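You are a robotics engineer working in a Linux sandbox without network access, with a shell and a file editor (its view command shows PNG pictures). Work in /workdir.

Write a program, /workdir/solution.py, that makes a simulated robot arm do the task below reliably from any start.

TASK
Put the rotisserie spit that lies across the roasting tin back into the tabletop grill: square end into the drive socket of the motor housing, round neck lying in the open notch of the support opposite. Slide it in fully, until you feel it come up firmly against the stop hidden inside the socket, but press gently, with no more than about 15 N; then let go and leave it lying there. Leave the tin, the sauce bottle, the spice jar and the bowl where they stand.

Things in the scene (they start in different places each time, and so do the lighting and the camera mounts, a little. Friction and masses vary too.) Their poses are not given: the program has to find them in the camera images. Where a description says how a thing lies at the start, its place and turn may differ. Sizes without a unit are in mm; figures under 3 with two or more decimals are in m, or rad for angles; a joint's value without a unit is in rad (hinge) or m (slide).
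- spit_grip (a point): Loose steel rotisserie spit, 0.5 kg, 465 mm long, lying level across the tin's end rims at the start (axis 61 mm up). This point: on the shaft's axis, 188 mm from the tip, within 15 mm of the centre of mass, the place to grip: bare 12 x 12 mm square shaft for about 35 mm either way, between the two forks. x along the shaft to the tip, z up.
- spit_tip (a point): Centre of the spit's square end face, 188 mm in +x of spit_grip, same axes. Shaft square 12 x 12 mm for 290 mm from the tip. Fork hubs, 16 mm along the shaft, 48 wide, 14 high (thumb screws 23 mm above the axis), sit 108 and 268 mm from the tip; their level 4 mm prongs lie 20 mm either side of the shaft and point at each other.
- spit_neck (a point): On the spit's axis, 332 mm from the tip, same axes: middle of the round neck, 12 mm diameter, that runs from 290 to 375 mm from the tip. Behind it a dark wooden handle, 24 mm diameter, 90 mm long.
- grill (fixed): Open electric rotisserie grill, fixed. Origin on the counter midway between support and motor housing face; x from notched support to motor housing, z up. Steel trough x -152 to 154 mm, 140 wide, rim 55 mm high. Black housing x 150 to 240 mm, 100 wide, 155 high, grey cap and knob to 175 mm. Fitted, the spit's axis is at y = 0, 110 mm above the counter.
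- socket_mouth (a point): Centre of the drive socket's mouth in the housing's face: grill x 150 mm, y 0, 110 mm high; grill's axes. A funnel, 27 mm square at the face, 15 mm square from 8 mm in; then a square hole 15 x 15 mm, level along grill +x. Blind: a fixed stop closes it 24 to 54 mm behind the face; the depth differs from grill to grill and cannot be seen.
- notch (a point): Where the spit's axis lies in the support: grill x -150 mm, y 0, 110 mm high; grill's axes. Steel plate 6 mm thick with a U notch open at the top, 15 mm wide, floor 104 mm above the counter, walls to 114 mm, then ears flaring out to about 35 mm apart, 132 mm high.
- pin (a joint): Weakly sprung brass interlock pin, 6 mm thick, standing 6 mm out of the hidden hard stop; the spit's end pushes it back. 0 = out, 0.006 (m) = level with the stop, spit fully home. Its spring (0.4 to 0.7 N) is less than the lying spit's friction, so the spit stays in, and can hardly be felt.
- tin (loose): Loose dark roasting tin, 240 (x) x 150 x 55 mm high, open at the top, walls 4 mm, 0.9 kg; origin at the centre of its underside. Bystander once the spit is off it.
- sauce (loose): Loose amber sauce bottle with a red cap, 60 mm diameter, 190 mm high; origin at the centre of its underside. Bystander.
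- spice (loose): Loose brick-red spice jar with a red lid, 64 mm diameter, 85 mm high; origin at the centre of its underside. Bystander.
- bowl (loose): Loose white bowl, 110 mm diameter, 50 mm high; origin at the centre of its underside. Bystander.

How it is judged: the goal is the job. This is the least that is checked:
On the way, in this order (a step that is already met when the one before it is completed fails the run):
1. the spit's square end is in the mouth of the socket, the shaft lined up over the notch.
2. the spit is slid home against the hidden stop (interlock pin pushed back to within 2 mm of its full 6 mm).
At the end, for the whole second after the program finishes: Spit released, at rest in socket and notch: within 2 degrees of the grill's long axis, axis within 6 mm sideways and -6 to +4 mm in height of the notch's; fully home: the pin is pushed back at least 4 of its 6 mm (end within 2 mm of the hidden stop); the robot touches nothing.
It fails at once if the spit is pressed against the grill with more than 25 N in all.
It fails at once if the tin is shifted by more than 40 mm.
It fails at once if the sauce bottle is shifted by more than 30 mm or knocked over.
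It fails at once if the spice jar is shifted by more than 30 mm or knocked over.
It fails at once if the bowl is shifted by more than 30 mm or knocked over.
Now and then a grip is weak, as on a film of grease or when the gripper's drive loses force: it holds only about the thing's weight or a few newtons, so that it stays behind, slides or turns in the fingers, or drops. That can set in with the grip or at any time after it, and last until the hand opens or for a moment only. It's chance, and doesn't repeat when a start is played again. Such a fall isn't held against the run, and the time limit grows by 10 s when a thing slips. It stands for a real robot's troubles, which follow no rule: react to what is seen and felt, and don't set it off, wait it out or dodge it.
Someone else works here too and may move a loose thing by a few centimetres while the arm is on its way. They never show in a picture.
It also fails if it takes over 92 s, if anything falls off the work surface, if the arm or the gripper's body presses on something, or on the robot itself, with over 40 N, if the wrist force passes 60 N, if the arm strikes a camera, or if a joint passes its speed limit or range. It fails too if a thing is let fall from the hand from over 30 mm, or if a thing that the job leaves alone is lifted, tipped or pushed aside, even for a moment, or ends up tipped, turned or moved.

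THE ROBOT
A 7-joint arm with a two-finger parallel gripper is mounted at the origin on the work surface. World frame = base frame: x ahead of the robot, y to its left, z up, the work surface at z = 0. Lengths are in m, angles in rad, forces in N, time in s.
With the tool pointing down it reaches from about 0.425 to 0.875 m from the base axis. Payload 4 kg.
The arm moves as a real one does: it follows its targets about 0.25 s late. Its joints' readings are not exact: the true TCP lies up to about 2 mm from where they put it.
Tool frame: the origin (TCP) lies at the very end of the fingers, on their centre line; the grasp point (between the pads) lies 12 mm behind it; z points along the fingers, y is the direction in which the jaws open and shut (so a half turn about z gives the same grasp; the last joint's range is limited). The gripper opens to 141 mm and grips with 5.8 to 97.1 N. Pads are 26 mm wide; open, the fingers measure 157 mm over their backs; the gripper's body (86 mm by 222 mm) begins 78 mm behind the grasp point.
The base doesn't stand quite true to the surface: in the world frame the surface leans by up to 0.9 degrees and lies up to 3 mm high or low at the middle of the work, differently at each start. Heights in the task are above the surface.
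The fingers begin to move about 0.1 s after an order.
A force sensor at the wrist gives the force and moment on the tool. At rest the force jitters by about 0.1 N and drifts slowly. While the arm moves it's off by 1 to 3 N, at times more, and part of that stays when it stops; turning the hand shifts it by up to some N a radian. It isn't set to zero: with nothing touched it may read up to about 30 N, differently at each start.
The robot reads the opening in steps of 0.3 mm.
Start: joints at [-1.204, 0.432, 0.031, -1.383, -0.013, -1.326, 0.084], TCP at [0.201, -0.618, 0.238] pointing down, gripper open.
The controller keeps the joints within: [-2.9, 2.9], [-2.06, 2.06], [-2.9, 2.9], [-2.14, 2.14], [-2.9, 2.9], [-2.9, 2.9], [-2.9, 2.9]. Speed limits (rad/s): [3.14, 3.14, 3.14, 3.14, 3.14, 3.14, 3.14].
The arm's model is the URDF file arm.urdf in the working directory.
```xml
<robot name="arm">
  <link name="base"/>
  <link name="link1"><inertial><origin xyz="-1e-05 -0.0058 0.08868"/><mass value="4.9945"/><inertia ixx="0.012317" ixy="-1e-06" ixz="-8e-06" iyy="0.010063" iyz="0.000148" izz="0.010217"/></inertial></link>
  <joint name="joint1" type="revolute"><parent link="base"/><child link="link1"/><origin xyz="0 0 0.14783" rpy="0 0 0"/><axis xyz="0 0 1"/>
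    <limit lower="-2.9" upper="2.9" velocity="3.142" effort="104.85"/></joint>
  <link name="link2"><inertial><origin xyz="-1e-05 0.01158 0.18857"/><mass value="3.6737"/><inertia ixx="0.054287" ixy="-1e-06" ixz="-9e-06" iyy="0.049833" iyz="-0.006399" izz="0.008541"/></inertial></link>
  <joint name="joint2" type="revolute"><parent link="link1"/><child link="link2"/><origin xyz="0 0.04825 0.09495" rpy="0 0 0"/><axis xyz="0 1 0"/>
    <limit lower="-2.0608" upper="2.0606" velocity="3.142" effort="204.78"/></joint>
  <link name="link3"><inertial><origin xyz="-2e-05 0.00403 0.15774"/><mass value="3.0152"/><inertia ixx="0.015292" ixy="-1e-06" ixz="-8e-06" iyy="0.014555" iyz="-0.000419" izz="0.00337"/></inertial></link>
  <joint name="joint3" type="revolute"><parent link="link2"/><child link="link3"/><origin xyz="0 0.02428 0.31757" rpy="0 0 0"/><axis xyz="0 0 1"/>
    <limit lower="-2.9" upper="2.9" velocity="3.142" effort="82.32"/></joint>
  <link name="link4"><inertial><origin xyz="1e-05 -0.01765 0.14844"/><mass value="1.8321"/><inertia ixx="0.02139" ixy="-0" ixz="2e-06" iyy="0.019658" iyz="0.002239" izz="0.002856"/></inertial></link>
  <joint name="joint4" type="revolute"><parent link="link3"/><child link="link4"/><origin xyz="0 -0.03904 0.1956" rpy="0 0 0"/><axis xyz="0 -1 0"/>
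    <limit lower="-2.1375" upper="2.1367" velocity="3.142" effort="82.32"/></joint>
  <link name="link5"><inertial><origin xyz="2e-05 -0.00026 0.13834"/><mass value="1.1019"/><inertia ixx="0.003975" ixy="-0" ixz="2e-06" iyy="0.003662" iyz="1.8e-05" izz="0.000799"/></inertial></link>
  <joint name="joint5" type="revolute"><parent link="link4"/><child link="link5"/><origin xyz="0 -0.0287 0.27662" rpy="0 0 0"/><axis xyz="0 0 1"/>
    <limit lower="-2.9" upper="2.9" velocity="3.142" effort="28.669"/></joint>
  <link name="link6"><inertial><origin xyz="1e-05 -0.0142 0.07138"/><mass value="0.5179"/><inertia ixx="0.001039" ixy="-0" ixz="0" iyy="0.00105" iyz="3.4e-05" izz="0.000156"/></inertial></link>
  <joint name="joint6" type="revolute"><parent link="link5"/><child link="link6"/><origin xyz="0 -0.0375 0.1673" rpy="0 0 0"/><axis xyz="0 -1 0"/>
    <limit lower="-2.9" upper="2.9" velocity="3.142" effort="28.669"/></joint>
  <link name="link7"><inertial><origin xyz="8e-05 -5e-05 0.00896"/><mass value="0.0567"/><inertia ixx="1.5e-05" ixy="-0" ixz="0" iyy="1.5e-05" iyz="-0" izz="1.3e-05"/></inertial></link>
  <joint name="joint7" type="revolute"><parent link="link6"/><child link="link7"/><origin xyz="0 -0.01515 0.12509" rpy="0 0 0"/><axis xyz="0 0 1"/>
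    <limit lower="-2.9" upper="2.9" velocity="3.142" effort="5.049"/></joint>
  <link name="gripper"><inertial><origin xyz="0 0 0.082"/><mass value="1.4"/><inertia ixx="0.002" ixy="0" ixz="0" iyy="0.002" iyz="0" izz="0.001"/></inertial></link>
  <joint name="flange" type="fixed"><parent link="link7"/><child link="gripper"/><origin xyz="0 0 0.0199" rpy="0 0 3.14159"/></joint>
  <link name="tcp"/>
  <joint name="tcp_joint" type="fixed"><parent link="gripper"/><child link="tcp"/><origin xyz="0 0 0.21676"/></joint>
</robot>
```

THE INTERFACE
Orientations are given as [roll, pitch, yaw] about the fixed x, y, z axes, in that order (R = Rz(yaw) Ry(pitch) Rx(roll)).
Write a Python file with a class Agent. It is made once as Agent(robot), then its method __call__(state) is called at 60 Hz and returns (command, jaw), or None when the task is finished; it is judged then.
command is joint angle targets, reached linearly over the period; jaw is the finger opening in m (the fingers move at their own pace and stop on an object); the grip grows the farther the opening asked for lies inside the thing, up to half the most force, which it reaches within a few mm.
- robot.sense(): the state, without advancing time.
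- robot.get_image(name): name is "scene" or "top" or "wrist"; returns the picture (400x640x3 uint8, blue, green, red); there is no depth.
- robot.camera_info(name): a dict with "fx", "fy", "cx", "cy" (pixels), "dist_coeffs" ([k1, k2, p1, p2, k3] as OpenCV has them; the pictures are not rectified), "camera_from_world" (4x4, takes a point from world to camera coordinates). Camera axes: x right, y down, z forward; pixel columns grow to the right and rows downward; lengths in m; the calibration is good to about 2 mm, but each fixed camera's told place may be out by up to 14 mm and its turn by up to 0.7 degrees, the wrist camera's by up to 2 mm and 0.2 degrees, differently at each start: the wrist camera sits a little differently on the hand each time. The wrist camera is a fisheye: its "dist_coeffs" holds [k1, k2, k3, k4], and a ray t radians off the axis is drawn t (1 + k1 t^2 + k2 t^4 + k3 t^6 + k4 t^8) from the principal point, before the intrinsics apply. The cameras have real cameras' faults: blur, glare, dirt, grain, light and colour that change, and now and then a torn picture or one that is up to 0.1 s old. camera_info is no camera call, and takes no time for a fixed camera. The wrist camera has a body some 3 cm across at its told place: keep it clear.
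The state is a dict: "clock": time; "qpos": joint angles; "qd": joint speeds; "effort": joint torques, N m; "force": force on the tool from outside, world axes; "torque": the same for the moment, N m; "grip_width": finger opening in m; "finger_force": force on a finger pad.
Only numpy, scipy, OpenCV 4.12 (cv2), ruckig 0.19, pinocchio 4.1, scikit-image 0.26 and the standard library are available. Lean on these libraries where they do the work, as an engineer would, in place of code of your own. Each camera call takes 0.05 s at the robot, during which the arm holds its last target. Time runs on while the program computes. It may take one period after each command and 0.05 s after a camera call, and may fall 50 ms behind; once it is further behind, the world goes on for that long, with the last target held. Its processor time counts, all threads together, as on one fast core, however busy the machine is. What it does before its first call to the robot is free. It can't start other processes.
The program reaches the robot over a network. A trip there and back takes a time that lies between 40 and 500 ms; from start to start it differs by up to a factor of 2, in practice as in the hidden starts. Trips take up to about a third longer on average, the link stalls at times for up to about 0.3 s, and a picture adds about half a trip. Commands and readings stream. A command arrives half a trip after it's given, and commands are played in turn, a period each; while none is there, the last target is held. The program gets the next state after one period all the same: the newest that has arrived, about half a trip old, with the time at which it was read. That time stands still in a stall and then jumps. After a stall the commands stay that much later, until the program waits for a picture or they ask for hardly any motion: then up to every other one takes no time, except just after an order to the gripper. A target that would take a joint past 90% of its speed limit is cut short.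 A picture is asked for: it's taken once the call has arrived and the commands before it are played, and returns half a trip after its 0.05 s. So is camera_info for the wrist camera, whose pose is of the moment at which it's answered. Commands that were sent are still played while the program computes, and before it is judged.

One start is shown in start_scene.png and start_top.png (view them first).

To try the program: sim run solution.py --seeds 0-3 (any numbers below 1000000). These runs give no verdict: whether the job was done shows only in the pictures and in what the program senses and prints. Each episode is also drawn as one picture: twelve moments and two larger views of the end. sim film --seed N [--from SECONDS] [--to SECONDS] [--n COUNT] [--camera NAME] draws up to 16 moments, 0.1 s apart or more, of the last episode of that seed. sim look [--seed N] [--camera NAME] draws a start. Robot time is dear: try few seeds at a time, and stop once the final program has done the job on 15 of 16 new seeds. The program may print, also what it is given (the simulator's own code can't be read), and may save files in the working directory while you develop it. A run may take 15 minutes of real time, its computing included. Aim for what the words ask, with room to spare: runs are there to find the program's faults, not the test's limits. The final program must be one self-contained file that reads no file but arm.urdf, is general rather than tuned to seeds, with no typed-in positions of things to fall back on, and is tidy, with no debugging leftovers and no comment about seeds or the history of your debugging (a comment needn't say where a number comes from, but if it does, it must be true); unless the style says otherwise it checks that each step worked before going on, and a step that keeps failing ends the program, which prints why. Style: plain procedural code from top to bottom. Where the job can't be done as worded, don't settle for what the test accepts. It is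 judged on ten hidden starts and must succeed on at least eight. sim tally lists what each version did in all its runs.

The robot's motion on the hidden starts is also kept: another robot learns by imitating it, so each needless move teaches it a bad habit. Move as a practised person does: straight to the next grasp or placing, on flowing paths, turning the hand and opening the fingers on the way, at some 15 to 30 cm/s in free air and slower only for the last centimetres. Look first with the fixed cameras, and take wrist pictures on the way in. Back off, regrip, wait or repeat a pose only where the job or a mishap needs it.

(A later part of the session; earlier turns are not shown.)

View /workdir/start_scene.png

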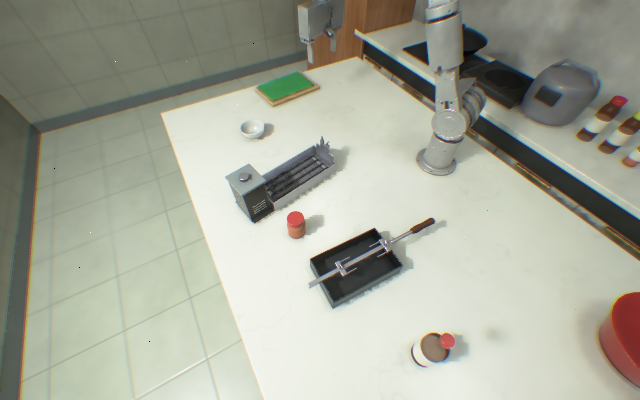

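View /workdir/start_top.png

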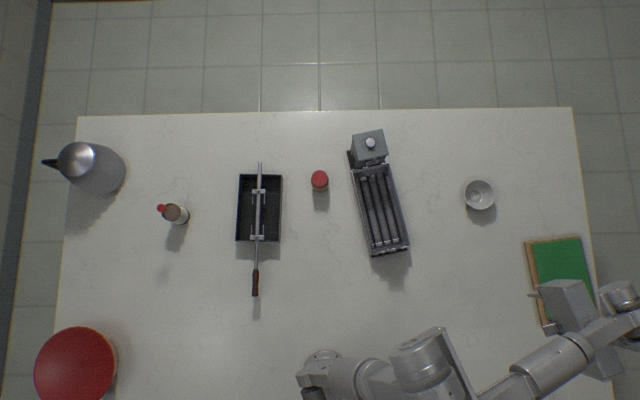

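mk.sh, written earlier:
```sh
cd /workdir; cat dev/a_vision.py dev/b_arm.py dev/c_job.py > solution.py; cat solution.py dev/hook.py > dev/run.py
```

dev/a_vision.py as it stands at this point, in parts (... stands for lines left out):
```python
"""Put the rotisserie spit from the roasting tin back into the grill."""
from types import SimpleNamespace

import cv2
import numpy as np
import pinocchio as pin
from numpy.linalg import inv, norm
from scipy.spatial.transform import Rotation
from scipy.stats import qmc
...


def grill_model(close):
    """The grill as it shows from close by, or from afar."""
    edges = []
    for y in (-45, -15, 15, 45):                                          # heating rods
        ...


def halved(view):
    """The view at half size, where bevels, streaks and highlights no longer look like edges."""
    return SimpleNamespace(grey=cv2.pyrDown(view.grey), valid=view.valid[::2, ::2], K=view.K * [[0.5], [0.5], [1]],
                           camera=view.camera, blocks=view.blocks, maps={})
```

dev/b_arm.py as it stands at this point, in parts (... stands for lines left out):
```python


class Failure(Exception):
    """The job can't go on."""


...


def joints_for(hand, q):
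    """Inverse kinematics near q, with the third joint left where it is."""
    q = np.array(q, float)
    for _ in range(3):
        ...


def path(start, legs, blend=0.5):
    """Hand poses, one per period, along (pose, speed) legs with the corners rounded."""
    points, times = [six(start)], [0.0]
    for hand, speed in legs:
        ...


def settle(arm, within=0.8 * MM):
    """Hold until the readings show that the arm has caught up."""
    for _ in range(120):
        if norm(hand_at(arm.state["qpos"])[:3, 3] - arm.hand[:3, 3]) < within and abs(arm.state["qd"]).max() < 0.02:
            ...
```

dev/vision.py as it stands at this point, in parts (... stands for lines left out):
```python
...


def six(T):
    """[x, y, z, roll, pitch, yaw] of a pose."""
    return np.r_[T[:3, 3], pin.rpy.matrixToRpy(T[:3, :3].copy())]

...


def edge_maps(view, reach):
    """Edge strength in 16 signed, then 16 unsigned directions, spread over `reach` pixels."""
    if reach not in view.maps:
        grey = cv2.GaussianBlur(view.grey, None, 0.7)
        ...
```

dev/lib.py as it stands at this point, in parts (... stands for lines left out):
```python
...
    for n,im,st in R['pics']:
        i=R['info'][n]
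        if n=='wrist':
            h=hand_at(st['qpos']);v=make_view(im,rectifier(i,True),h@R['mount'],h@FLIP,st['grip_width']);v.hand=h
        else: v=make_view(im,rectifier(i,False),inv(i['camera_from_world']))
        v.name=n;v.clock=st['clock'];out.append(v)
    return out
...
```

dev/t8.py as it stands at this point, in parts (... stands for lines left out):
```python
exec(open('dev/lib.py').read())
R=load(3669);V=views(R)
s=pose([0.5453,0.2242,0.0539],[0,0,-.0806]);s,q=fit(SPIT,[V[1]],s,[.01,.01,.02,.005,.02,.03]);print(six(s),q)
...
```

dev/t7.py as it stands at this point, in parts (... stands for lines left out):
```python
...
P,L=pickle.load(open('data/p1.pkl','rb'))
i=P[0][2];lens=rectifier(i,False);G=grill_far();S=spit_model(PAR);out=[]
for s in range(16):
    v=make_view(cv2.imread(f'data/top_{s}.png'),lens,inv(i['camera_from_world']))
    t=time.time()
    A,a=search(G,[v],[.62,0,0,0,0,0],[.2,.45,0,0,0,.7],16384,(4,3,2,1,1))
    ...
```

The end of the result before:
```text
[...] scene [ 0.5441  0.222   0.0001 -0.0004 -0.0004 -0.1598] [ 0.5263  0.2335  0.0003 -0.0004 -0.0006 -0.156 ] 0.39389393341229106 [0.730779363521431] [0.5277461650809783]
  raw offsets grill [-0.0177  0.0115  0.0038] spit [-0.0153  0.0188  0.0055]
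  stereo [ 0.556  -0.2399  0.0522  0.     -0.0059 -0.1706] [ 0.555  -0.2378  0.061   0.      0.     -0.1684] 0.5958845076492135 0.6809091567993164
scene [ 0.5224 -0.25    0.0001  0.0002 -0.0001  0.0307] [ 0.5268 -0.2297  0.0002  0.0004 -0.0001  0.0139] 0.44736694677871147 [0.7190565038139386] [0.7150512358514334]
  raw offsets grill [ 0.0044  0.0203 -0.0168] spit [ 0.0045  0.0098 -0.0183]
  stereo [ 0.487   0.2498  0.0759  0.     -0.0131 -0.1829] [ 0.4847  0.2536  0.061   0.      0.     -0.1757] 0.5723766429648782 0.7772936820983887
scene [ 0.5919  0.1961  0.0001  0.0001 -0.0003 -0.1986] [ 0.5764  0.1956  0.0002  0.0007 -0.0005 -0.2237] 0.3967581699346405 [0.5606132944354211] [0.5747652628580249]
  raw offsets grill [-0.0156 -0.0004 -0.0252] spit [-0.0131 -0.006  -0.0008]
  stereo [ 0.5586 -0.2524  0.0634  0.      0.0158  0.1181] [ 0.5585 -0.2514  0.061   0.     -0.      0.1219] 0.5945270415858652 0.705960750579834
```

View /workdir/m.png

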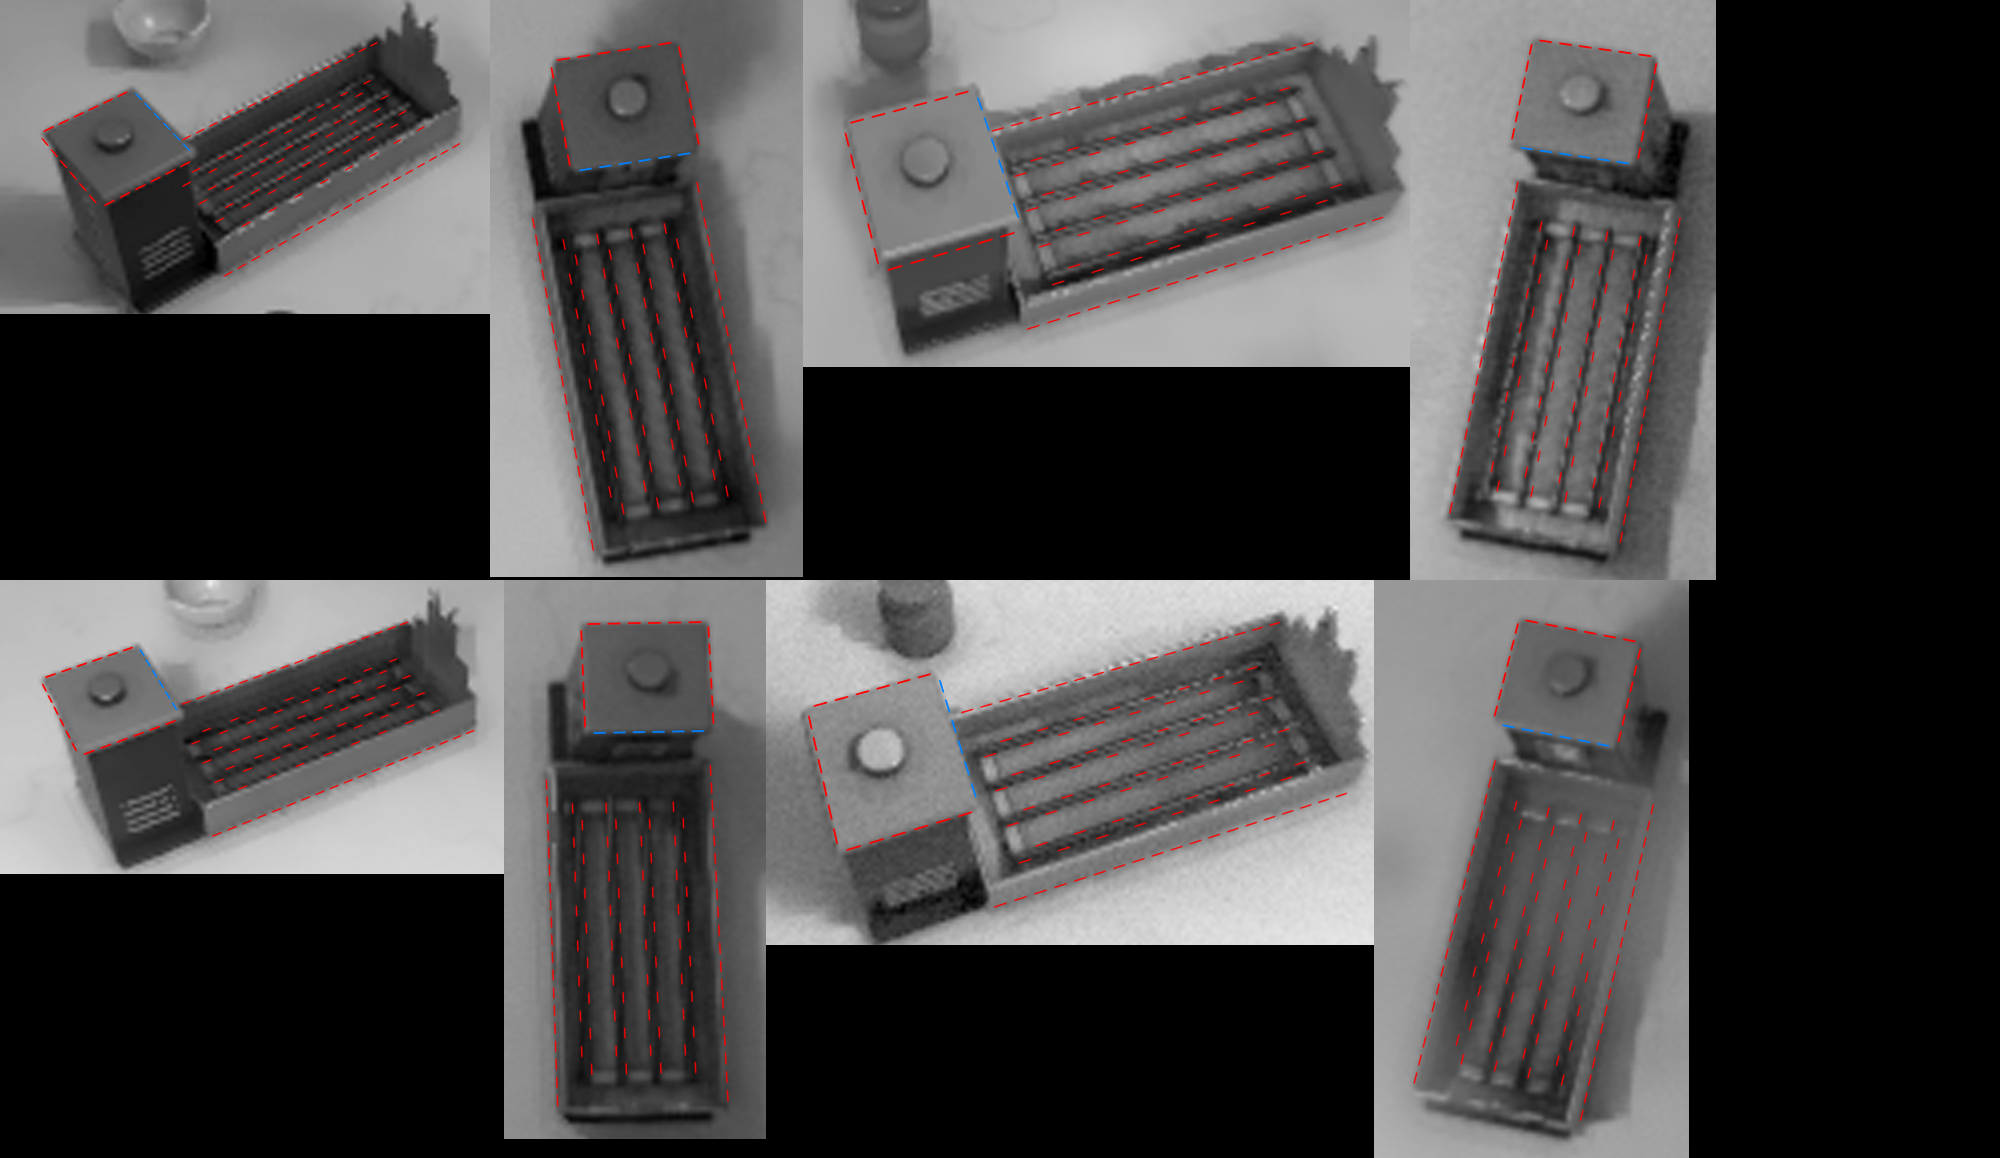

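```bash
cd /workdir; cat > dev/a_vision.py <<'E'
"""Put the rotisserie spit from the roasting tin back into the grill.

Things are found by fitting edge models to the pictures: roughly with the top camera, then
finely with the wrist camera on the way in. The neck is laid in the notch by touch, and the
spit is slid home, yielding to side forces, until the stop is felt. The steps are generators
that yield one command per control period; job() at the bottom strings them together.
"""
from types import SimpleNamespace

import cv2
import numpy as np
import pinocchio as pin
from numpy.linalg import inv, norm
from scipy.spatial.transform import Rotation
from scipy.stats import qmc

cv2.setNumThreads(1)

MM = 1e-3
DT = 1 / 60

TIP = 0.188             # from the spit's grip point to its square end
SPAN = 0.300            # from the notch to the socket's mouth
SPIT_WEIGHT = 4.9
ON_TIN = 0.061          # height of the spit's axis on the tin
PAD = 0.012             # from the fingertips to the middle of the pads
FLANGE = 0.21676        # from the fingertips to the point that moments are read about
CRUISE = 0.235          # fingertip height that clears everything on the counter
STANDOFF = 0.011        # the square end waits this far from the mouth while the neck is lowered
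JAW_WIDE, JAW_CLEAR, JAW_NARROW, JAW_LIGHT, JAW_SHUT = 0.060, 0.040, 0.016, 0.0118, 0.004
PUSH_FIRM, PUSH_LIMIT = 7.0, 9.5
NECK_LOAD = 1.5         # how much of the spit's weight rests in the notch while it slides


class Mishap(Exception):
    """The spit is not where it should be and has to be picked up afresh."""


class Failure(Exception):
    """The job can't go on."""


# ---------------------------------------------------------------- poses

def pose(xyz=(0, 0, 0), rpy=(0, 0, 0)):
    T = np.eye(4)
    T[:3, :3] = pin.rpy.rpyToMatrix(*map(float, rpy))
    T[:3, 3] = xyz
    return T


def six(T):
    """[x, y, z, roll, pitch, yaw] of a pose."""
    return np.r_[T[:3, 3], pin.rpy.matrixToRpy(T[:3, :3].copy())]


def apply(T, points):
    return np.asarray(points) @ T[:3, :3].T + T[:3, 3]


def raised(T, z):
    """The pose lifted to height z, if it is lower."""
    return pose((0, 0, max(0, z - T[2, 3]))) @ T


def unrolled(T):
    p = six(T)
    return pose(p[:3], (0, p[4], p[5]))


# ---------------------------------------------------------------- edge models (sizes in mm)
# A model is a pair: short pieces of outline, and blocks that can hide them. Bevelled parts
# are entered a little smaller than they are, as they show in the pictures.

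def edge(a, b, outside=0, half=(0, 0, 0), radius=0):
    """Pieces of the outline on the right of a bar that runs from a to b.

    The bar's section is a box of half sizes `half`, or round. `outside` is 1 where the
    picture is brighter to the right, -1 where it is darker and 0 where it may be either.
    """
    a, b = np.array(a, float), np.array(b, float)
    length = norm(b - a)
    n = max(1, round(length / 16))
    return [np.r_[(a + (b - a) * (i + 0.5) / n) * MM, (b - a) / length, np.array(half) * MM,
                  radius * MM, length / n * MM, outside] for i in range(n)]


def bar(a, b, outside=0, half=(0, 0, 0), radius=0):
    return edge(a, b, outside, half, radius) + edge(b, a, outside, half, radius)


def blocks(*ranges):
    """Boxes, each given as its (x, y, z) ranges."""
    return np.transpose(ranges, (0, 2, 1)) * MM


def spit_model():
    edges = bar((-70, 0, 0), (70, 0, 0), half=(0, 5.6, 5.6))                    # shaft
    edges += bar((90, 0, 0), (186, 0, 0), half=(0, 5.6, 5.6))
    edges += edge((188, -6, 0), (188, 6, 0), half=(0, 0, 6))
    for s in (-1, 1):                                                           # forks
        edges += bar((80 * s - 7, 0, 0), (80 * s + 7, 0, 0), half=(0, 23.6, 6))
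        for y in (-1, 1):
            edges += bar((80 * s, 8 * y, 0), (80 * s, 23 * y, 0), half=(7.6, 0, 6))
            edges += bar((38 * s, 20 * y, 0), (70 * s, 20 * y, 0), radius=1.7)
    edges += bar((-185, 0, 0), (-104, 0, 0), radius=6)                          # neck
    edges += 2 * bar((-275, 0, 0), (-189, 0, 0), 1, radius=11.5)                # handle
    edges += 2 * edge((-277, 8, 0), (-277, -8, 0), 1, half=(0, 0, 6))
    return np.array(edges), blocks([(-102, 188), (-6, 6), (-6, 6)], [(72, 88), (-24, 24), (-6, 6)],
                                   [(-88, -72), (-24, 24), (-6, 6)])


def tin_model():
    """The tin's rim, with the origin at the height of the axis of a spit lying on it."""
    edges = bar((-115, 0, -6), (115, 0, -6), 1, half=(0, 74.5, 0))
    edges += bar((0, -70, -6), (0, 70, -6), 1, half=(119.5, 0, 0))
    return np.array(edges), blocks([(-277, 188), (-12, 12), (-6, 6)])


def grill_model(close):
    """The grill as it shows from close by, or from afar."""
    edges = 2 * edge((150, 48, 158), (150, -48, 158), -1, half=(0, 0, 3))       # cap's front
    for y in (-45, -15, 15, 45):                                                # heating rods
        edges += bar((-124, y, 28), (124, y, 28), 1, radius=4)[::1 if close else 2]
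    if close:
        for s in (-1, 1):
            edges += edge((-145 * s, 65.5 * s, 55), (145 * s, 65.5 * s, 55), -1)    # inside of the rim
            for y in (-30, 0, 30):                                              # cross bars
                edges += bar((120 * s, y - 9, 22.5), (120 * s, y + 9, 22.5), -1, half=(5.6, 0, 5))
        edges += edge((154, -50, 55), (154, 50, 55), -1)                        # rim at the housing
        edges += 2 * edge((150, 18, 86.5), (150, -18, 86.5), -1)                # socket's boss
        edges += 2 * bar((150, 0, 90), (150, 0, 130), -1, half=(0, 22.6, 0))
    else:
        edges += bar((-150, 0, 34), (150, 0, 34), 1, half=(0, 70, 21))          # trough
        edges += 2 * bar((152, 0, 158), (240, 0, 158), 1, half=(0, 52, 2))      # cap
        edges += 2 * edge((242, -50, 158), (242, 50, 158), 1)
    return np.array(edges), blocks([(-152, 154), (66, 70), (13, 55)], [(-152, 154), (-70, -66), (13, 55)],
                                   [(-153, -147), (-66, 66), (13, 75)], [(-153, -147), (-25, 25), (13, 115)],
                                   [(150, 154), (-70, 70), (13, 55)], [(160, 240), (-50, 50), (0, 155)],
                                   [(151, 242), (-51, 51), (155, 160)])


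SPIT, TIN, GRILL, GRILL_AFAR = spit_model(), tin_model(), grill_model(True), grill_model(False)
SPIT_COVER = blocks([(-102, 188), (-8, 8), (-8, 8)], [(70, 90), (-26, 26), (-8, 8)],
                    [(33, 70), (17, 23), (-3, 3)], [(33, 70), (-23, -17), (-3, 3)])
SOBOL = 2 * qmc.Sobol(6, seed=0).random(65536) - 1


# ---------------------------------------------------------------- pictures

def lens_of(info, wrist):
    """Camera matrix of the rectified picture, the maps that make it, and its usable pixels."""
    K = np.array([[info["fx"], 0, info["cx"]], [0, info["fy"], info["cy"]], [0, 0, 1]])
    dist = np.asarray(info["dist_coeffs"], float)
    if wrist:
        flat = K + [[0, 0, 80], [0, 0, 50], [0, 0, 0]]
        u, v = cv2.fisheye.initUndistortRectifyMap(K, dist, np.eye(3), flat, (800, 360), cv2.CV_32FC1)
    else:
        flat = K
        u, v = cv2.initUndistortRectifyMap(K, dist, None, K, (640, 400), cv2.CV_32FC1)
    last_row = 270 if wrist else 396        # the gripper's body fills the bottom of a wrist picture
    return flat, u, v, (u > 3) & (u < 636) & (v > 3) & (v < last_row)


def make_view(image, lens, camera):
    """A rectified picture in log brightness; `covers` lists (pose, blocks) that are in the way."""
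    K, u, v, valid = lens
    grey = cv2.cvtColor(image, cv2.COLOR_BGR2GRAY).astype(np.float32)
    median = cv2.medianBlur(grey, 3)
    grey = np.where(abs(grey - median) > 40, median, grey)
    grey = np.log(grey + 1 + 0.5 * float(np.percentile(grey[::4, ::4], 70)))
    grey = cv2.remap(grey, u, v, cv2.INTER_LINEAR, borderMode=cv2.BORDER_REPLICATE)
    return SimpleNamespace(grey=grey, valid=valid, K=K, camera=camera, covers=[], maps={})


def halved(view):
    """The view at half size, where bevels, streaks and highlights no longer look like edges."""
    return SimpleNamespace(grey=cv2.pyrDown(view.grey), valid=view.valid[::2, ::2], camera=view.camera,
                           K=view.K * [[0.5], [0.5], [1]], covers=view.covers, maps={})


def project(view, points):
    return points[..., :2] / np.maximum(points[..., 2:], 0.02) * view.K.diagonal()[:2] + view.K[:2, 2]


def hidden(points, eye, boxes):
    """Which points lie behind one of the boxes, seen from the eye."""
    ray = (points - eye)[:, None, None, :] + 1e-9
    t = (boxes + np.array([[0.7 * MM], [-0.7 * MM]]) - eye) / ray
    enter, leave = t.min(2).max(2), t.max(2).min(2)
    return ((enter < leave) & (enter < 1) & (leave > 0)).any(1)


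def outline(model, T, view, crop=True):
    """Places, directions, lengths and contrast signs of the pieces that show, in the thing's frame."""
    edges, boxes = model
    to_camera = inv(view.camera) @ T
    eye = inv(to_camera)[:3, 3]
    along = edges[:, 3:6]
    normal = np.cross(edges[:, :3] - eye, along)
    normal /= norm(normal, axis=1, keepdims=True)
    point = edges[:, :3] + np.sign(normal) * edges[:, 6:9] + normal * edges[:, 9:10]
    seen = ~hidden(point, eye, boxes)
    for frame, cover in view.covers:
        local = inv(frame) @ T
        seen &= ~hidden(apply(local, point), apply(local, eye), cover)
    if crop:
        u, v = np.rint(project(view, apply(to_camera, point))).astype(int).T
        h, w = view.valid.shape
        seen &= view.valid[v.clip(0, h - 1), u.clip(0, w - 1)] & (u >= 0) & (u < w) & (v >= 0) & (v < h)
    return point[seen], along[seen], edges[seen, 10], edges[seen, 11]


def edge_maps(view, reach):
    """Edge strength in 16 signed, then 16 unsigned directions, spread over `reach` pixels."""
    if reach not in view.maps:
        grey = cv2.GaussianBlur(view.grey, None, 0.7)
        size, angle = cv2.cartToPolar(cv2.Sobel(grey, -1, 1, 0) / 8, cv2.Sobel(grey, -1, 0, 1) / 8)
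        strength = (255 * size ** 2 / (size ** 2 + 0.04 ** 2) * view.valid).astype(np.uint8)
        sector = np.rint(angle * (32 / np.pi)).astype(np.uint8) % 64
        disc = cv2.getStructuringElement(cv2.MORPH_ELLIPSE, (2 * reach - 1,) * 2)
        signed = []
        for k in range(16):
            off = (np.arange(256) - 4 * k + 32) % 64 - 32
            share = (255 * np.clip(1.6 - abs(off) / 4, 0, 1)).astype(np.uint8)
            layer = cv2.multiply(strength, cv2.LUT(sector, share), scale=1 / 255)
            signed.append(cv2.blur(cv2.dilate(layer, disc), ((reach + 1) | 1,) * 2))
        maps = np.array(signed + 2 * [cv2.max(signed[k], signed[k + 8]) for k in range(8)])
        maps[:, [0, -1], :] = maps[:, :, [0, -1]] = 0
        view.maps[reach] = maps
    return view.maps[reach]


def scores(pieces, centre, offsets, view, reach):
    """For each [x, y, z, roll, pitch, yaw] offset from the centre, how well the pieces lie on edges."""
    point, along, _, outside = pieces
    maps = edge_maps(view, reach)
    P = view.K @ (inv(view.camera) @ centre)[:3]
    R = np.float32(P[:, :3] @ Rotation.from_euler("xyz", offsets[:, 3:]).as_matrix())
    p = R @ np.float32(point.T) + np.float32(offsets[:, :3] @ P[:, :3].T + P[:, 3])[:, :, None]
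    d = R @ np.float32(along.T)
    u, v = p[:, 0] / p[:, 2], p[:, 1] / p[:, 2]
    k = np.int32(np.rint(np.arctan2(d[:, 0] - u * d[:, 2], v * d[:, 2] - d[:, 1]) * (8 / np.pi)))
    k = ((k + 8 * np.int32(outside < 0)) & 15) + 16 * np.int32(outside == 0)
    _, h, w = maps.shape
    return maps.take((k * h + np.int32((v + 0.5).clip(0, h - 1))) * w + np.int32((u + 0.5).clip(0, w - 1))).mean(1)


def search(model, views, centre, span, count, reaches=(4, 3, 2, 2, 1)):
    """The pose within `span` of the centre (in its own axes) whose outline best meets the edges."""
    span = np.array(span, float)
    outlines = [outline(model, centre, view, crop=False) for view in views]
    pixel = norm(views[0].camera[:3, 3] - centre[:3, 3]) / views[0].K[0, 0]
    rng = np.random.default_rng(0)
    offsets = span * SOBOL[:count]
    for i, reach in enumerate(reaches):
        thin = 2 if i == 0 else 1
        score = sum(scores([a[::thin] for a in pieces], centre, offsets, view, reach)
                    for pieces, view in zip(outlines, views))
        best = offsets[np.argsort(-score)[:max(6, 96 >> i)]]
        step = np.minimum(span / 4, 0.8 * reach * pixel * np.array([1, 1, 1.5, 40, 8, 6]))
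        tries = np.repeat(best, 1200 // len(best), 0)
        offsets = np.vstack([best, (tries + rng.normal(size=tries.shape) * step).clip(-span, span)])
    return centre @ pose(best[0, :3], best[0, 3:])


def measure(model, T, view, reach):
    """Each piece's distance in pixels to its edge, with the distance's Jacobian and a weight."""
    point, along, length, outside = outline(model, T, view)
    if not len(point):
        return np.zeros(0), np.zeros((0, 6)), np.zeros(0)
    to_camera = inv(view.camera) @ T
    p, d = apply(to_camera, point), along @ to_camera[:3, :3].T
    normal = np.cross(p, d)
    normal /= norm(normal[:, :2], axis=1, keepdims=True)
    line = project(view, p[:, None] + d[:, None] * length[:, None, None] * np.linspace(-0.4, 0.4, 7)[:, None])
    steps = np.arange(-reach - 1.5, reach + 1.6, 0.5)
    grid = line[:, :, None] + normal[:, None, None, :2] * steps[:, None]
    profile = cv2.remap(view.grey, np.float32(grid.reshape(len(p), -1, 2)), None, cv2.INTER_LINEAR,
                        borderMode=cv2.BORDER_REPLICATE).reshape(len(p), 7, -1).mean(1)
    slope, steps = (profile[:, 4:] - profile[:, :-4]) / 2, steps[3:-3]
    slope = np.where(outside[:, None] == 0, abs(slope), slope * outside[:, None])
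    left, mid, right = slope[:, :-2], slope[:, 1:-1], slope[:, 2:]
    merit = np.where((mid >= left) & (mid > right), mid * np.exp(-0.5 * (steps / reach) ** 2), 0)
    rows, k = np.arange(len(p)), merit.argmax(1)
    left, mid, right = left[rows, k], mid[rows, k], right[rows, k]
    distance = steps[k] + 0.25 * ((right - left) / np.maximum(2 * mid - left - right, 1e-6)).clip(-1, 1)
    weight = (merit[rows, k] > 0) * mid ** 2 / (mid ** 2 + 0.025 ** 2)
    pull = normal @ to_camera[:3, :3] * (view.K[0, 0] / p[:, 2:])
    return distance, np.hstack([pull, np.cross(point, pull)]), weight


def fit(model, views, start, sigma, reaches=(3, 2, 2, 2)):
    """Refine a pose, known to `sigma`, on the edges. Returns it and the share of its outline found."""
    T, stiffness = start, 1 / np.square(sigma)
    for reach in reaches:
        distance, J, weight = map(np.concatenate, zip(*(measure(model, T, view, reach) for view in views)))
        drift, step = six(inv(start) @ T), np.zeros(6)
        for _ in range(4):
            w = weight / (1 + ((distance - J @ step) / (0.3 * reach)) ** 2)
            step = np.linalg.solve(J.T * w @ J + np.diag(stiffness), J.T @ (w * distance) - stiffness * drift)
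        T = T @ pose(step[:3], step[3:])
    return T, weight[abs(distance) < 1.2].sum() / max(len(weight), 20)


# ---------------------------------------------------------------- what each picture tells

def roughly(model, view, centre, span, count):
    """A thing standing level on the counter, in a fixed camera's view."""
    T = search(model, [view], centre, span, count)
    return fit(model, [view], T, (0.02, 0.02, 0.001, 0.002, 0.002, 0.03), (2, 2, 2))


def spit_on_tin(view, guess):
    """The spit from above. Its height comes from the tin's rim, which is much wider."""
    small = halved(view)
    spit = search(SPIT, [small], guess, (0.075, 0.075, 0.006, 0, 0, 0.3), 16384)
    tin = search(TIN, [small], spit, (0.04, 0.025, 0.008, 0, 0, 0.12), 2048, (3, 2, 1))
    tin, tin_share = fit(TIN, [view], tin, (0.01, 0.01, 0.01, 0.003, 0.003, 0.03), (4, 3, 2, 2))
    spit[2, 3] = tin[2, 3]
    spit, share = fit(SPIT, [small], spit, (0.01, 0.01, 0.0002, 0.0002, 0.0002, 0.03))
    return spit, share if tin_share > 0.4 else 0


def spit_between_pads(view, expected):
    """Where the camera sees a freshly gripped spit: this cancels the error in the camera's mount."""
    small = halved(view)
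    spit = search(SPIT, [small], expected, (0.004, 0.006, 0, 0, 0, 0.01), 512, (2, 2, 1))
    return fit(SPIT, [small], spit, (0.01, 0.01, 0.0002, 0.001, 0.001, 0.005))


def spit_in_hand(view, expected):
    """The carried spit, which may have slid or turned in the plane of the pads."""
    small, sigma = halved(view), (0.005, 0.0005, 0.003, 0.002, 0.02, 0.001)
    spit, share = fit(SPIT, [small], expected, sigma)
    other = search(SPIT, [small], expected, (0.03, 0, 0.014, 0, 0.5, 0), 8192, (3, 2, 2, 1))
    other, other_share = fit(SPIT, [small], other, sigma)
    return (other, other_share) if other_share > share + 0.1 else (spit, share)


def grill_from_close(view, guess):
    """The grill past the carried spit. Its rods and bars repeat, so the neighbouring fits compete."""
    grill = search(GRILL, [view], guess, (0.04, 0.04, 0.008, 0, 0, 0.04), 8192)
    sigma = (0.01, 0.01, 0.01, 0.006, 0.006, 0.02)
    shifts = [(0, 0, 0)] + [(s * x, s * y, 0) for x, y in ((0, 0.0045), (0, 0.03), (0.01, 0)) for s in (-1, 1)]
    grill, _ = max((fit(GRILL, [view], grill @ pose(shift), sigma) for shift in shifts), key=lambda f: f[1])
    return fit(GRILL, [view], pose(grill[:3, 3], (0, 0, six(grill)[5])), sigma)


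def spit_in_grill(view, expected):
    """The released spit, which may lie some way short of where it is expected."""
    small = halved(view)
    spit = search(SPIT, [small], expected @ pose((-0.02, 0, 0)), (0.03, 0.005, 0, 0, 0, 0.012), 2048, (3, 2, 1))
    return fit(SPIT, [small], spit, (0.005, 0.005, 0.001, 0.002, 0.002, 0.01))

E
cat > dev/b_arm.py <<'E'

# ---------------------------------------------------------------- the arm
# The hand's frame sits at the TCP, with z up the fingers and x to the wrist camera's side.

ARM = pin.buildModelFromUrdf("arm.urdf")
ARM_DATA = ARM.createData()
TCP = ARM.getFrameId("tcp")
FLIP = np.diag([1.0, -1.0, -1.0, 1.0])


def hand_at(q):
    pin.framesForwardKinematics(ARM, ARM_DATA, np.asarray(q, float))
    return ARM_DATA.oMf[TCP].homogeneous @ FLIP


def joints_for(hand, q):
    """Inverse kinematics near q, with the third joint left where it is."""
    for _ in range(3):
        now = hand_at(q)
        error = np.r_[hand[:3, 3] - now[:3, 3], pin.log3(hand[:3, :3] @ now[:3, :3].T)]
        J = pin.computeFrameJacobian(ARM, ARM_DATA, q, TCP, pin.LOCAL_WORLD_ALIGNED)
        J[:, 2] = 0
        q = q + J.T @ np.linalg.solve(J @ J.T + 1e-4 * np.eye(6), error)
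        q = q.clip(ARM.lowerPositionLimit + 0.02, ARM.upperPositionLimit - 0.02)
    return q


def hand_now(arm):
    return hand_at(arm.state["qpos"])


def wrench(arm):
    return np.r_[arm.state["force"], arm.state["torque"]]


def step(arm, target=None):
    """One control period, towards a new target or holding the last. Watches over a held spit."""
    if target is not None:
        arm.target, arm.q = target, joints_for(target, arm.q)
    yield arm.q, arm.jaw
    if arm.held is not None and arm.state["grip_width"] < 0.008:
        raise Mishap("the spit slipped out of the fingers")


def wait(arm, seconds, until=lambda: False):
    """Hold for a time, or until the condition is met. Returns whether it was."""
    for _ in range(round(seconds / DT)):
        if until():
            return True
        yield from step(arm)
    return False


def settle(arm, within=0.8 * MM):
    """Hold until the readings show that the arm has caught up."""
    yield from wait(arm, 1.5, lambda: norm(hand_now(arm)[:3, 3] - arm.target[:3, 3]) < within
                    and abs(arm.state["qd"]).max() < 25 * within)


def path(start, legs, blend=0.5):
    """Hand poses, one per period, along (pose, speed) legs with the corners rounded."""
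    points, times = [six(start)], [0.0]
    for hand, speed in legs:
        points.append(six(hand))
        change = points[-1] - points[-2]
        times.append(times[-1] + max(norm(change[:3]) / speed, norm(change[3:]) / 1.0, DT))
    window = np.hanning(round(blend / DT))
    t = np.arange(-blend, times[-1] + blend + DT, DT)
    smooth = [np.convolve(np.interp(t, times, column), window / window.sum(), "valid")
              for column in np.transpose(points)]
    return [pose(p[:3], p[3:]) for p in np.transpose(smooth)]


def move(arm, *legs):
    for target in path(arm.target, legs):
        yield from step(arm, target)


def travel(arm, goal):
    """Take the empty hand to a viewpoint, over whatever stands between."""
    gap = np.r_[arm.target[:2, 3] - goal[:2, 3], 0]
    legs = []
    if norm(gap) > 0.09:
        legs = [(raised(arm.target, CRUISE), 0.25), (raised(pose(0.07 * gap / norm(gap)) @ goal, CRUISE), 0.3)]
    yield from move(arm, *legs, (goal, 0.22))
    yield from settle(arm)


def lower_until_touch(arm, goal, speed, force):
    """Go slowly to the goal, but stop just clear of anything that pushes back with the given force."""
    zero = arm.state["force"]
    for target in path(arm.target, [(goal, speed)]) + [goal] * 30:
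        yield from step(arm, target)
        if norm(arm.state["force"] - zero) > force:
            yield from step(arm, raised(target, hand_now(arm)[2, 3] + 0.5 * MM))
            return


def fixed_view(arm, name):
    info = arm.robot.camera_info(name)
    return make_view(arm.robot.get_image(name), lens_of(info, False), inv(info["camera_from_world"]))


def wrist_view(arm):
    image = arm.robot.get_image("wrist")
    arm.state = arm.robot.sense()
    hand, w = hand_now(arm), arm.state["grip_width"] / 2 / MM
    view = make_view(image, arm.lens, hand @ arm.mount)
    view.covers.append((hand, blocks([(-16, 16), (w - 1, w + 18), (-2, 90)], [(-16, 16), (-w - 18, 1 - w), (-2, 90)])))
    return view


def sight(arm, reader, guess, enough):
    """Read a pose from a wrist picture, taking another if it is spoilt. None if none will do."""
    for _ in range(3):
        found, share = reader(wrist_view(arm), guess)
        if share > enough:
            return found
    return None

E
cat > dev/c_job.py <<'E'

# ---------------------------------------------------------------- finding and gripping the spit

def look_over_counter(arm):
    """Rough poses of the grill and the spit, searched for all over the space in front of the arm."""
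    centre, span = pose((0.6, 0, 0)), (0.22, 0.5, 0, 0, 0, 0.8)
    for _ in range(4):
        view = fixed_view(arm, "top")
        grill, grill_share = roughly(GRILL_AFAR, view, centre, span, 32768)
        spit, spit_share = roughly(SPIT, view, raised(centre, ON_TIN), span, 32768)
        if grill_share > 0.42 and spit_share > 0.65 and norm(grill[:2, 3] - spit[:2, 3]) > 0.14:
            return grill, spit
    raise Failure("the top camera doesn't show the grill and the spit")


def approach_tin(arm, guess):
    """Hover over the tin and locate the spit on it. None if it isn't there."""
    arm.jaw = JAW_WIDE
    for _ in range(3):
        yield from travel(arm, guess @ pose((0, 0, 0.095)))
        spit = sight(arm, spit_on_tin, guess, 0.7)
        if spit is None or norm(spit[:2, 3] - guess[:2, 3]) < 0.04:
            return spit
        guess = spit                # it has been moved, and showed too far off centre to be trusted
    return None


def approach_fallen(arm, grill, near):
    """Find a spit that lies any way up near a place, and hover over it. None if it isn't found."""
    arm.jaw = JAW_WIDE
    bearing = np.arctan2(near[1, 3], near[0, 3]) - 0.6
    yield from travel(arm, pose((0.5 * np.cos(bearing), 0.5 * np.sin(bearing), CRUISE), (0, 0, six(near)[5])))
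    views = [fixed_view(arm, name) for name in ("top", "scene")]
    for view in views:              # the grill serves as a landmark to make the two cameras agree
        seen, _ = roughly(GRILL_AFAR, view, grill, (0.04, 0.04, 0, 0, 0, 0.03), 2048)
        view.camera = pose(grill[:3, 3] - seen[:3, 3]) @ view.camera
    centre = pose((*near[:2, 3], 0.07), (0, 0, six(near)[5]))
    spit = search(SPIT, views, centre, (0.13, 0.2, 0.07, 0, 0.4, 0.8), 65536, (4, 3, 3, 2, 2, 1, 1))
    spit = unrolled(spit)

    views = []
    for goal in (raised(spit @ pose((-0.01, -0.11, 0.13)), CRUISE - 0.02), spit @ pose((-0.01, 0, 0.12))):
        yield from travel(arm, goal)
        views.append(halved(wrist_view(arm)))
    spit = search(SPIT, views, spit, (0.035, 0.03, 0.025, 0.7, 0.06, 0.06), 32768, (4, 3, 3, 2, 2, 1))
    spit, share = fit(SPIT, views, spit, (0.01, 0.01, 0.01, 0.2, 0.02, 0.02))
    return unrolled(spit) if share > 0.5 else None


def grip(arm, spit, by_feel):
    """Go down and close on the bare shaft. Returns the wrench that was read with the hand empty."""
    arm.jaw = JAW_CLEAR
    goal = spit @ pose((0, 0, -PAD))
    if by_feel:
        yield from move(arm, (spit @ pose((0, 0, 0.03)), 0.15))
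        yield from settle(arm, 3 * MM)
        yield from lower_until_touch(arm, goal, 0.015, 6.0)
    else:
        yield from move(arm, (spit @ pose((0, 0, 0.04)), 0.2), (goal, 0.12))
    yield from settle(arm, 4 * MM)
    arm.jaw = JAW_SHUT
    yield from wait(arm, 0.2)
    empty = wrench(arm)
    firm = yield from wait(arm, 1.6, lambda: arm.state["finger_force"] > 30 and arm.state["grip_width"] < 0.0135)
    if not firm or arm.state["grip_width"] < 0.010:
        raise Mishap("the fingers got no firm hold of the shaft")

    hand = hand_now(arm)
    x, _, z = (inv(hand) @ spit)[:3, 3]
    if arm.centring is None:
        seen = sight(arm, spit_between_pads, hand @ pose((x, 0, z)), 0.4)
        if seen is None:
            raise Mishap("the spit doesn't show between the fingers")
        x, y, _, _, _, yaw = six(inv(hand) @ seen)
        arm.centring = SimpleNamespace(y=y, yaw=yaw)
    arm.held, arm.hold_is_exact = pose((x, arm.centring.y, z)), not by_feel
    return empty


def let_go(arm):
    """Ease the grip off, so that nothing springs back, then open and lift the hand clear."""
    between_prongs = arm.held is not None and abs(arm.held[0, 3]) > 0.02
    arm.held = None
    for arm.jaw in np.linspace(0.011, 0.0128, 36):
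        yield from step(arm)
    arm.jaw = JAW_NARROW if between_prongs else JAW_CLEAR
    yield from wait(arm, 1.5, lambda: arm.state["grip_width"] > 0.7 * arm.jaw and arm.state["finger_force"] < 1)
    yield from move(arm, (arm.target @ pose((0, 0, 0.1)), 0.2))
    yield from settle(arm)


def set_down(arm, grill):
    """Lower a badly held spit onto the grill, in a light grip in which it can swing level."""
    yield from move(arm, (grill @ pose((-0.07, 0, CRUISE)), 0.1))
    arm.jaw = JAW_LIGHT
    yield from settle(arm)
    yield from lower_until_touch(arm, grill @ pose((-0.07, 0, 0.05)), 0.025, 4.5)
    yield from let_go(arm)


# ---------------------------------------------------------------- fitting the spit
# `socket` is a level frame at the socket's mouth, with x along the grill.

def look_at_grill(arm, grill):
    """Lift and carry the spit over the grill, and locate both in one picture. Returns the grill."""
    spit = arm.target @ arm.held
    legs = [(raised(arm.target, arm.target[2, 3] + 0.02), 0.12),
            (raised(arm.target, 0.165 + TIP * abs(spit[2, 0])), 0.25)]
    for _ in range(3):
        # Tipped up, the camera sees past the spit's fork to the socket.
        yield from move(arm, *legs, (grill @ pose((-0.032, 0.02, 0.245), (0, -0.33, 0)), 0.28))
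        yield from settle(arm)
        legs, view = [], wrist_view(arm)
        hand = hand_now(arm)
        spit, spit_share = spit_in_hand(view, hand @ arm.held @ pose(rpy=(0, 0, arm.centring.yaw)))
        view.covers.append((spit, SPIT_COVER))
        seen, grill_share = grill_from_close(view, grill)
        if spit_share > 0.4 and grill_share > 0.55:
            break
    if grill_share <= 0.55:
        raise Failure("the wrist camera doesn't show the grill")

    x, _, z, _, pitch, _ = six(inv(hand) @ spit)
    if spit_share <= 0.4 or abs(pitch) > 0.25 or abs(x) > 0.02 or z < 0.002:
        yield from set_down(arm, seen)
        raise Mishap("the spit turned or slid too far in the fingers")
    if not arm.hold_is_exact or abs(z - arm.held[2, 3]) > 0.004 or abs(pitch) > 0.015:
        arm.held, arm.hold_is_exact = pose((x, arm.centring.y, z), (0, pitch, 0)), False
    arm.held[0, 3] = x
    return seen


def socket_of(grill):
    x, y, _ = apply(grill, (SPAN / 2, 0, 0.11))
    return pose((x, y, apply(grill, (0, 0, 0.11))[2]), (0, 0, six(grill)[5]))


def depth_of(spit, socket):
    """How far the square end is inside the mouth."""
    return apply(inv(socket) @ spit, (TIP, 0, 0))[0]


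def lies_in_socket(spit, socket):
    tip, neck = apply(inv(socket) @ spit, [(TIP, 0, 0), (TIP - SPAN, 0, 0)])
    return tip[0] > 0.008 and max(abs(tip[1]), abs(neck[1])) < 0.006 and max(abs(tip[2]), abs(neck[2])) < 0.012


def loads(arm, socket, zero):
    """The push along the grill, and the (y, z) forces on the spit at the notch and at the socket."""
    force, moment = (wrench(arm) - zero).reshape(2, 3) @ socket[:3, :3]
    lever = apply(inv(socket) @ hand_now(arm), (0, 0, FLANGE)) + (SPAN, 0, 0)
    moment = moment + np.cross(lever, force)
    at_socket = np.array([moment[2], -moment[1]]) / SPAN
    return -force[0], force[1:] - at_socket, at_socket


def lay_in_notch(arm, socket, aim):
    """Lower the neck until the notch is felt, the square end `aim` above the mouth's centre.

    Returns the wrench that was read with the spit hanging free, or None if the notch was missed.
    """
    def hand_for(y, z, depth=-STANDOFF):
        neck = socket @ pose((-SPAN, y, z), (0, -aim / SPAN, 0))
        return neck @ pose((SPAN + depth - TIP, 0, 0)) @ inv(arm.held)

    def neck_height():
        return apply(inv(socket) @ hand_now(arm) @ arm.held, (TIP - SPAN, 0, 0))[2]

    margin = 0.006 if arm.hold_is_exact else 0.014
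    y, z, free = 0.0, margin, []
    for target in path(arm.target, [(hand_for(0, 0.07, -0.016), 0.22), (hand_for(0, margin + 0.022), 0.12),
                                    (hand_for(0, margin), 0.03)], 0.4):
        yield from step(arm, target)
        free.append(wrench(arm))
    while z > -margin - 0.008:
        z -= 0.007 * DT
        yield from step(arm, hand_for(y, z))
        if neck_height() > margin + 0.003 and z > 0:
            free.append(wrench(arm))
            continue
        zero = np.mean(free[-15:], 0)
        _, at_notch, at_socket = loads(arm, socket, zero)
        y += 0.0006 * at_notch[0] * DT
        if norm(at_socket) > 4:
            break
        if at_notch[1] - abs(at_notch[0]) > 1.2 or at_notch[1] > 5:
            yield from step(arm, hand_for(y, neck_height()))
            return zero
    return None


def slide_home(arm, socket, zero):
    """Slide along the grill, yielding sideways. Returns how it ended: "home", "blocked" or "slipping"."""
    notch = socket @ pose((-SPAN, 0, 0))
    start = inv(notch) @ arm.target
    first_depth = depth_of(arm.target @ arm.held, socket)
    advance, shift, swing = 0.0, np.zeros(2), np.zeros(2)
    free_depth, pressed = first_depth, []

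    def hand_for():
        return notch @ pose((advance, *shift), (0, -swing[1] / SPAN, swing[0] / SPAN)) @ start

    for _ in range(round(18 / DT)):
        push, at_notch, at_socket = loads(arm, socket, zero)
        depth = depth_of(hand_now(arm) @ arm.held, socket)
        lead = first_depth + advance - depth
        pressed = pressed + [depth] if push > PUSH_FIRM else []
        if len(pressed) > 15 and depth - pressed[-15] < 0.3 * MM:
            for advance in np.linspace(advance, advance - lead + 1.5 * MM, 20):
                yield from step(arm, hand_for())
            return "home" if depth > 0.019 else "blocked"
        if push < 2.5:
            free_depth = depth
        if depth > max(free_depth + 0.012, 0.02) or depth > 0.06:
            return "slipping"

        # Force builds up with the target's lead, which is known sooner than the force is read.
        advance += 0.009 * np.clip(1 - push / PUSH_LIMIT, -1, 1) * np.clip((0.0065 - lead) / 0.003, 0.25, 1) * DT
        if push < 4 or depth < 0.019:
            shift += np.clip((0.0006, 0.0003) * (at_notch - (0, NECK_LOAD)), -0.002, 0.002) * DT
            swing += np.clip(0.0006 * at_socket, -0.002, 0.002) * DT
        yield from step(arm, hand_for())
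    return "blocked"


def back_out(arm, socket):
    """Draw the square end back from the housing."""
    overlap = depth_of(arm.target @ arm.held, socket) + STANDOFF + 0.002
    yield from move(arm, (pose(-overlap * socket[:3, 0]) @ arm.target, 0.03))
    yield from settle(arm, 3 * MM)


def put_in(arm, scene):
    """From a fresh grip to the spit in the socket. Returns how the slide ended."""
    for aim in (0, 0.008, -0.008, 0.016, -0.016):
        scene.grill = yield from look_at_grill(arm, scene.grill)
        scene.socket = socket_of(scene.grill)
        zero = yield from lay_in_notch(arm, scene.socket, aim)
        ending = "blocked" if zero is None else (yield from slide_home(arm, scene.socket, zero))
        if ending != "blocked":
            return ending
        print("The square end missed the socket; looking again.")
        yield from back_out(arm, scene.socket)
        arm.hold_is_exact = False
    raise Failure("the square end won't go into the socket")


# ---------------------------------------------------------------- the job

def job(arm):
    info = arm.robot.camera_info("wrist")
    arm.lens, arm.mount = lens_of(info, True), inv(arm.target) @ inv(info["camera_from_world"])
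    grill, near = look_over_counter(arm)
    scene = SimpleNamespace(grill=grill, socket=None)
    spit = yield from approach_tin(arm, near)

    for _ in range(6):
        fallen = spit is None
        if fallen:
            spit = yield from approach_fallen(arm, scene.grill, near)
            if spit is None:
                print("The spit wasn't found; looking again.")
                continue
        in_socket = scene.socket is not None and lies_in_socket(spit, scene.socket)
        try:
            empty = yield from grip(arm, spit, fallen)
            if in_socket:
                ending = yield from slide_home(arm, scene.socket, empty - (0, 0, SPIT_WEIGHT, 0, 0, 0))
            else:
                ending = yield from put_in(arm, scene)
        except Mishap as mishap:
            print(f"Gripping afresh: {mishap}.")
            near = hand_now(arm)
            stayed = not fallen and not in_socket and norm(near[:3, 3] - spit[:3, 3]) < 0.06
            arm.held, arm.jaw = None, JAW_CLEAR
            if arm.state["grip_width"] > 0.008:
                yield from wait(arm, 0.6)
            spit = (yield from approach_tin(arm, spit)) if stayed else None
            continue

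        depth = depth_of(hand_now(arm) @ arm.held, scene.socket)
        near = scene.socket @ pose((depth - TIP, 0, 0))
        yield from let_go(arm)
        spit = sight(arm, spit_in_grill, near, 0.6)
        if ending == "home" and spit is not None and depth_of(spit, scene.socket) > depth - 0.002:
            print(f"The spit is home, {depth / MM:.0f} mm deep in the socket.")
            return
        print("The spit doesn't lie against the stop; taking hold of it again.")
    raise Failure("the spit kept getting away")


class Agent:
    def __init__(self, robot):
        state = robot.sense()
        q = np.array(state["qpos"], float)
        self.arm = SimpleNamespace(
            robot=robot, state=state, q=q, target=hand_at(q), jaw=state["grip_width"],
            lens=None, mount=None,      # of the wrist camera
            centring=None,              # where that camera sees a shaft that is between the pads
            held=None,                  # the spit's pose in the hand's frame, while it is held
            hold_is_exact=False)
        self.commands = job(self.arm)

    def __call__(self, state):
        self.arm.state = state
        try:
            return next(self.commands, None)
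        except Failure as failure:
            print(f"Giving up: {failure}.")
            return None
E
cat >> dev/hook.py <<'E'

def _wrap(name):
    f=globals()[name]
    def g(*a,**k):
        t=time.process_time();r=f(*a,**k);ref=a[1] if name not in('roughly',) else np.eye(4)
        print('   ',name,'%.2f'%r[1],six(r[0]).round(4),'rel',(six(inv(ref)@r[0])*1e3).round(1),'cpu %.2f'%(time.process_time()-t));return r
    globals()[name]=g
for n in 'roughly spit_on_tin spit_between_pads spit_in_hand grill_from_close spit_in_grill'.split(): _wrap(n)
def _wrapg(name):
    f=globals()[name]
    def g(arm,*a,**k):
        t=arm.state['clock'];r=yield from f(arm,*a,**k);x=''
        if name in('lay_in_notch','slide_home'): x=(apply(inv(a[0])@hand_now(arm)@arm.held,[(TIP,0,0),(-.112,0,0)])*1e3).round(1).ravel()
        if name=='slide_home': x=(r,x,'peak push/notch/socket/sum',np.max(_L,0).round(1));_L.clear()
        if name=='approach_fallen': x=None if r is None else six(r)
        if name=='look_at_grill': x=(six(arm.held),arm.hold_is_exact)
        print('  %s %.1f-%.1f'%(name,t,arm.state['clock']),x);return r
    globals()[name]=g
for n in 'approach_tin approach_fallen grip look_at_grill lay_in_notch slide_home set_down let_go'.split(): _wrapg(n)
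_L=[];_loads=loads
def loads(*a):
    r=_loads(*a);_L.append((r[0],norm(r[1]),norm(r[2]),norm(r[1])+abs(r[0])+norm(r[2])));return r
E
sh dev/mk.sh
python - <<'E'
s=open('/workdir/dev/lib.py').read()
s=s.replace("v=make_view(im,rectifier(i,True),h@R['mount'],h@FLIP,st['grip_width']);v.hand=h","v=make_view(im,lens_of(i,True),h@R['mount']);v.hand=h;w=st['grip_width']*500;v.covers.append((h, blocks([(-16, 16), (w - 1, w + 18), (-2, 90)], [(-16, 16), (-w - 18, 1 - w), (-2, 90)])))").replace("rectifier(i,False)","lens_of(i,False)")
open('/workdir/dev/lib.py','w').write(s)
E
for s in $(seq 16 39); do p=$(sim look --seed $s --camera top | awk '{print $2}'); mv $p data/top_$s.png; done
cat > dev/t12.py <<'E'
exec(open('dev/lib.py').read())
R=load(9705);i=R['info']['top'];out=[]
for s in range(40):
    v=make_view(cv2.imread(f'data/top_{s}.png'),lens_of(i,False),inv(i['camera_from_world']));t=time.time()
    c,sp=pose((.6,0,0)),(.22,.5,0,0,0,.8)
    A,a=roughly(GRILL_AFAR,v,c,sp,32768);B,b=roughly(SPIT,v,raised(c,ON_TIN),sp,32768)
    print(s,'%.2f %.2f %.2f'%(a,b,time.time()-t),six(A)[[0,1,5]],six(B)[[0,1,5]]);out.append(draw(v,[(GRILL_AFAR,A),(SPIT,B)],1))
tile(out)
rng=np.random.default_rng(0)
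for n,g,s0 in ((9705,[0.5012,-0.2315,0,0.0025,0.0022,0.1775],[.5443,.2243,.057,0,0,-.081]),(9715,[0.5259,0.2229,-0.0003,0.0043,-0.0006,-0.1697],[.5431,-.2378,.052,0,0,-.176]),(9697,[0.5181,-0.2371,-0.0034,0.0042,-0.0039,0.0309],[.4817,.2627,.057,0,0,-.186])):
    V=views(load(n));S=pose(s0[:3],s0[3:]);G=pose(g[:3],g[3:]);e=[]
    for k in range(8):
        d=rng.uniform(-1,1,6)*[.06,.06,.004,0,0,.2];A,a=spit_on_tin(V[2],S@pose(d[:3],d[3:]));e.append(np.r_[six(inv(S)@A)*1e3,a])
    print('hover',np.abs(e).max(0),np.min(e,0)[-1])
    v=V[3];h,a=spit_between_pads(v,v.hand@pose((0,0,.012)));held=inv(v.hand)@h;print(six(held),a)
    v=V[4];h,a=spit_in_hand(v,v.hand@held);print(six(inv(v.hand)@h),a);v.covers.append((h,SPIT_COVER));e=[];t=time.time()
    for k in range(8):
        d=rng.uniform(-1,1,6)*[.03,.03,.004,0,0,.02];A,a=grill_from_close(v,G@pose(d[:3],d[3:]));e.append(np.r_[(apply(inv(G)@A,(.15,0,.11))-(.15,0,.11))*1e3,six(inv(G)@A)[5]*1e3,a])
    print('grill',np.abs(e).max(0),np.min(e,0)[-1],(time.time()-t)/8)
E
python dev/t12.py
```

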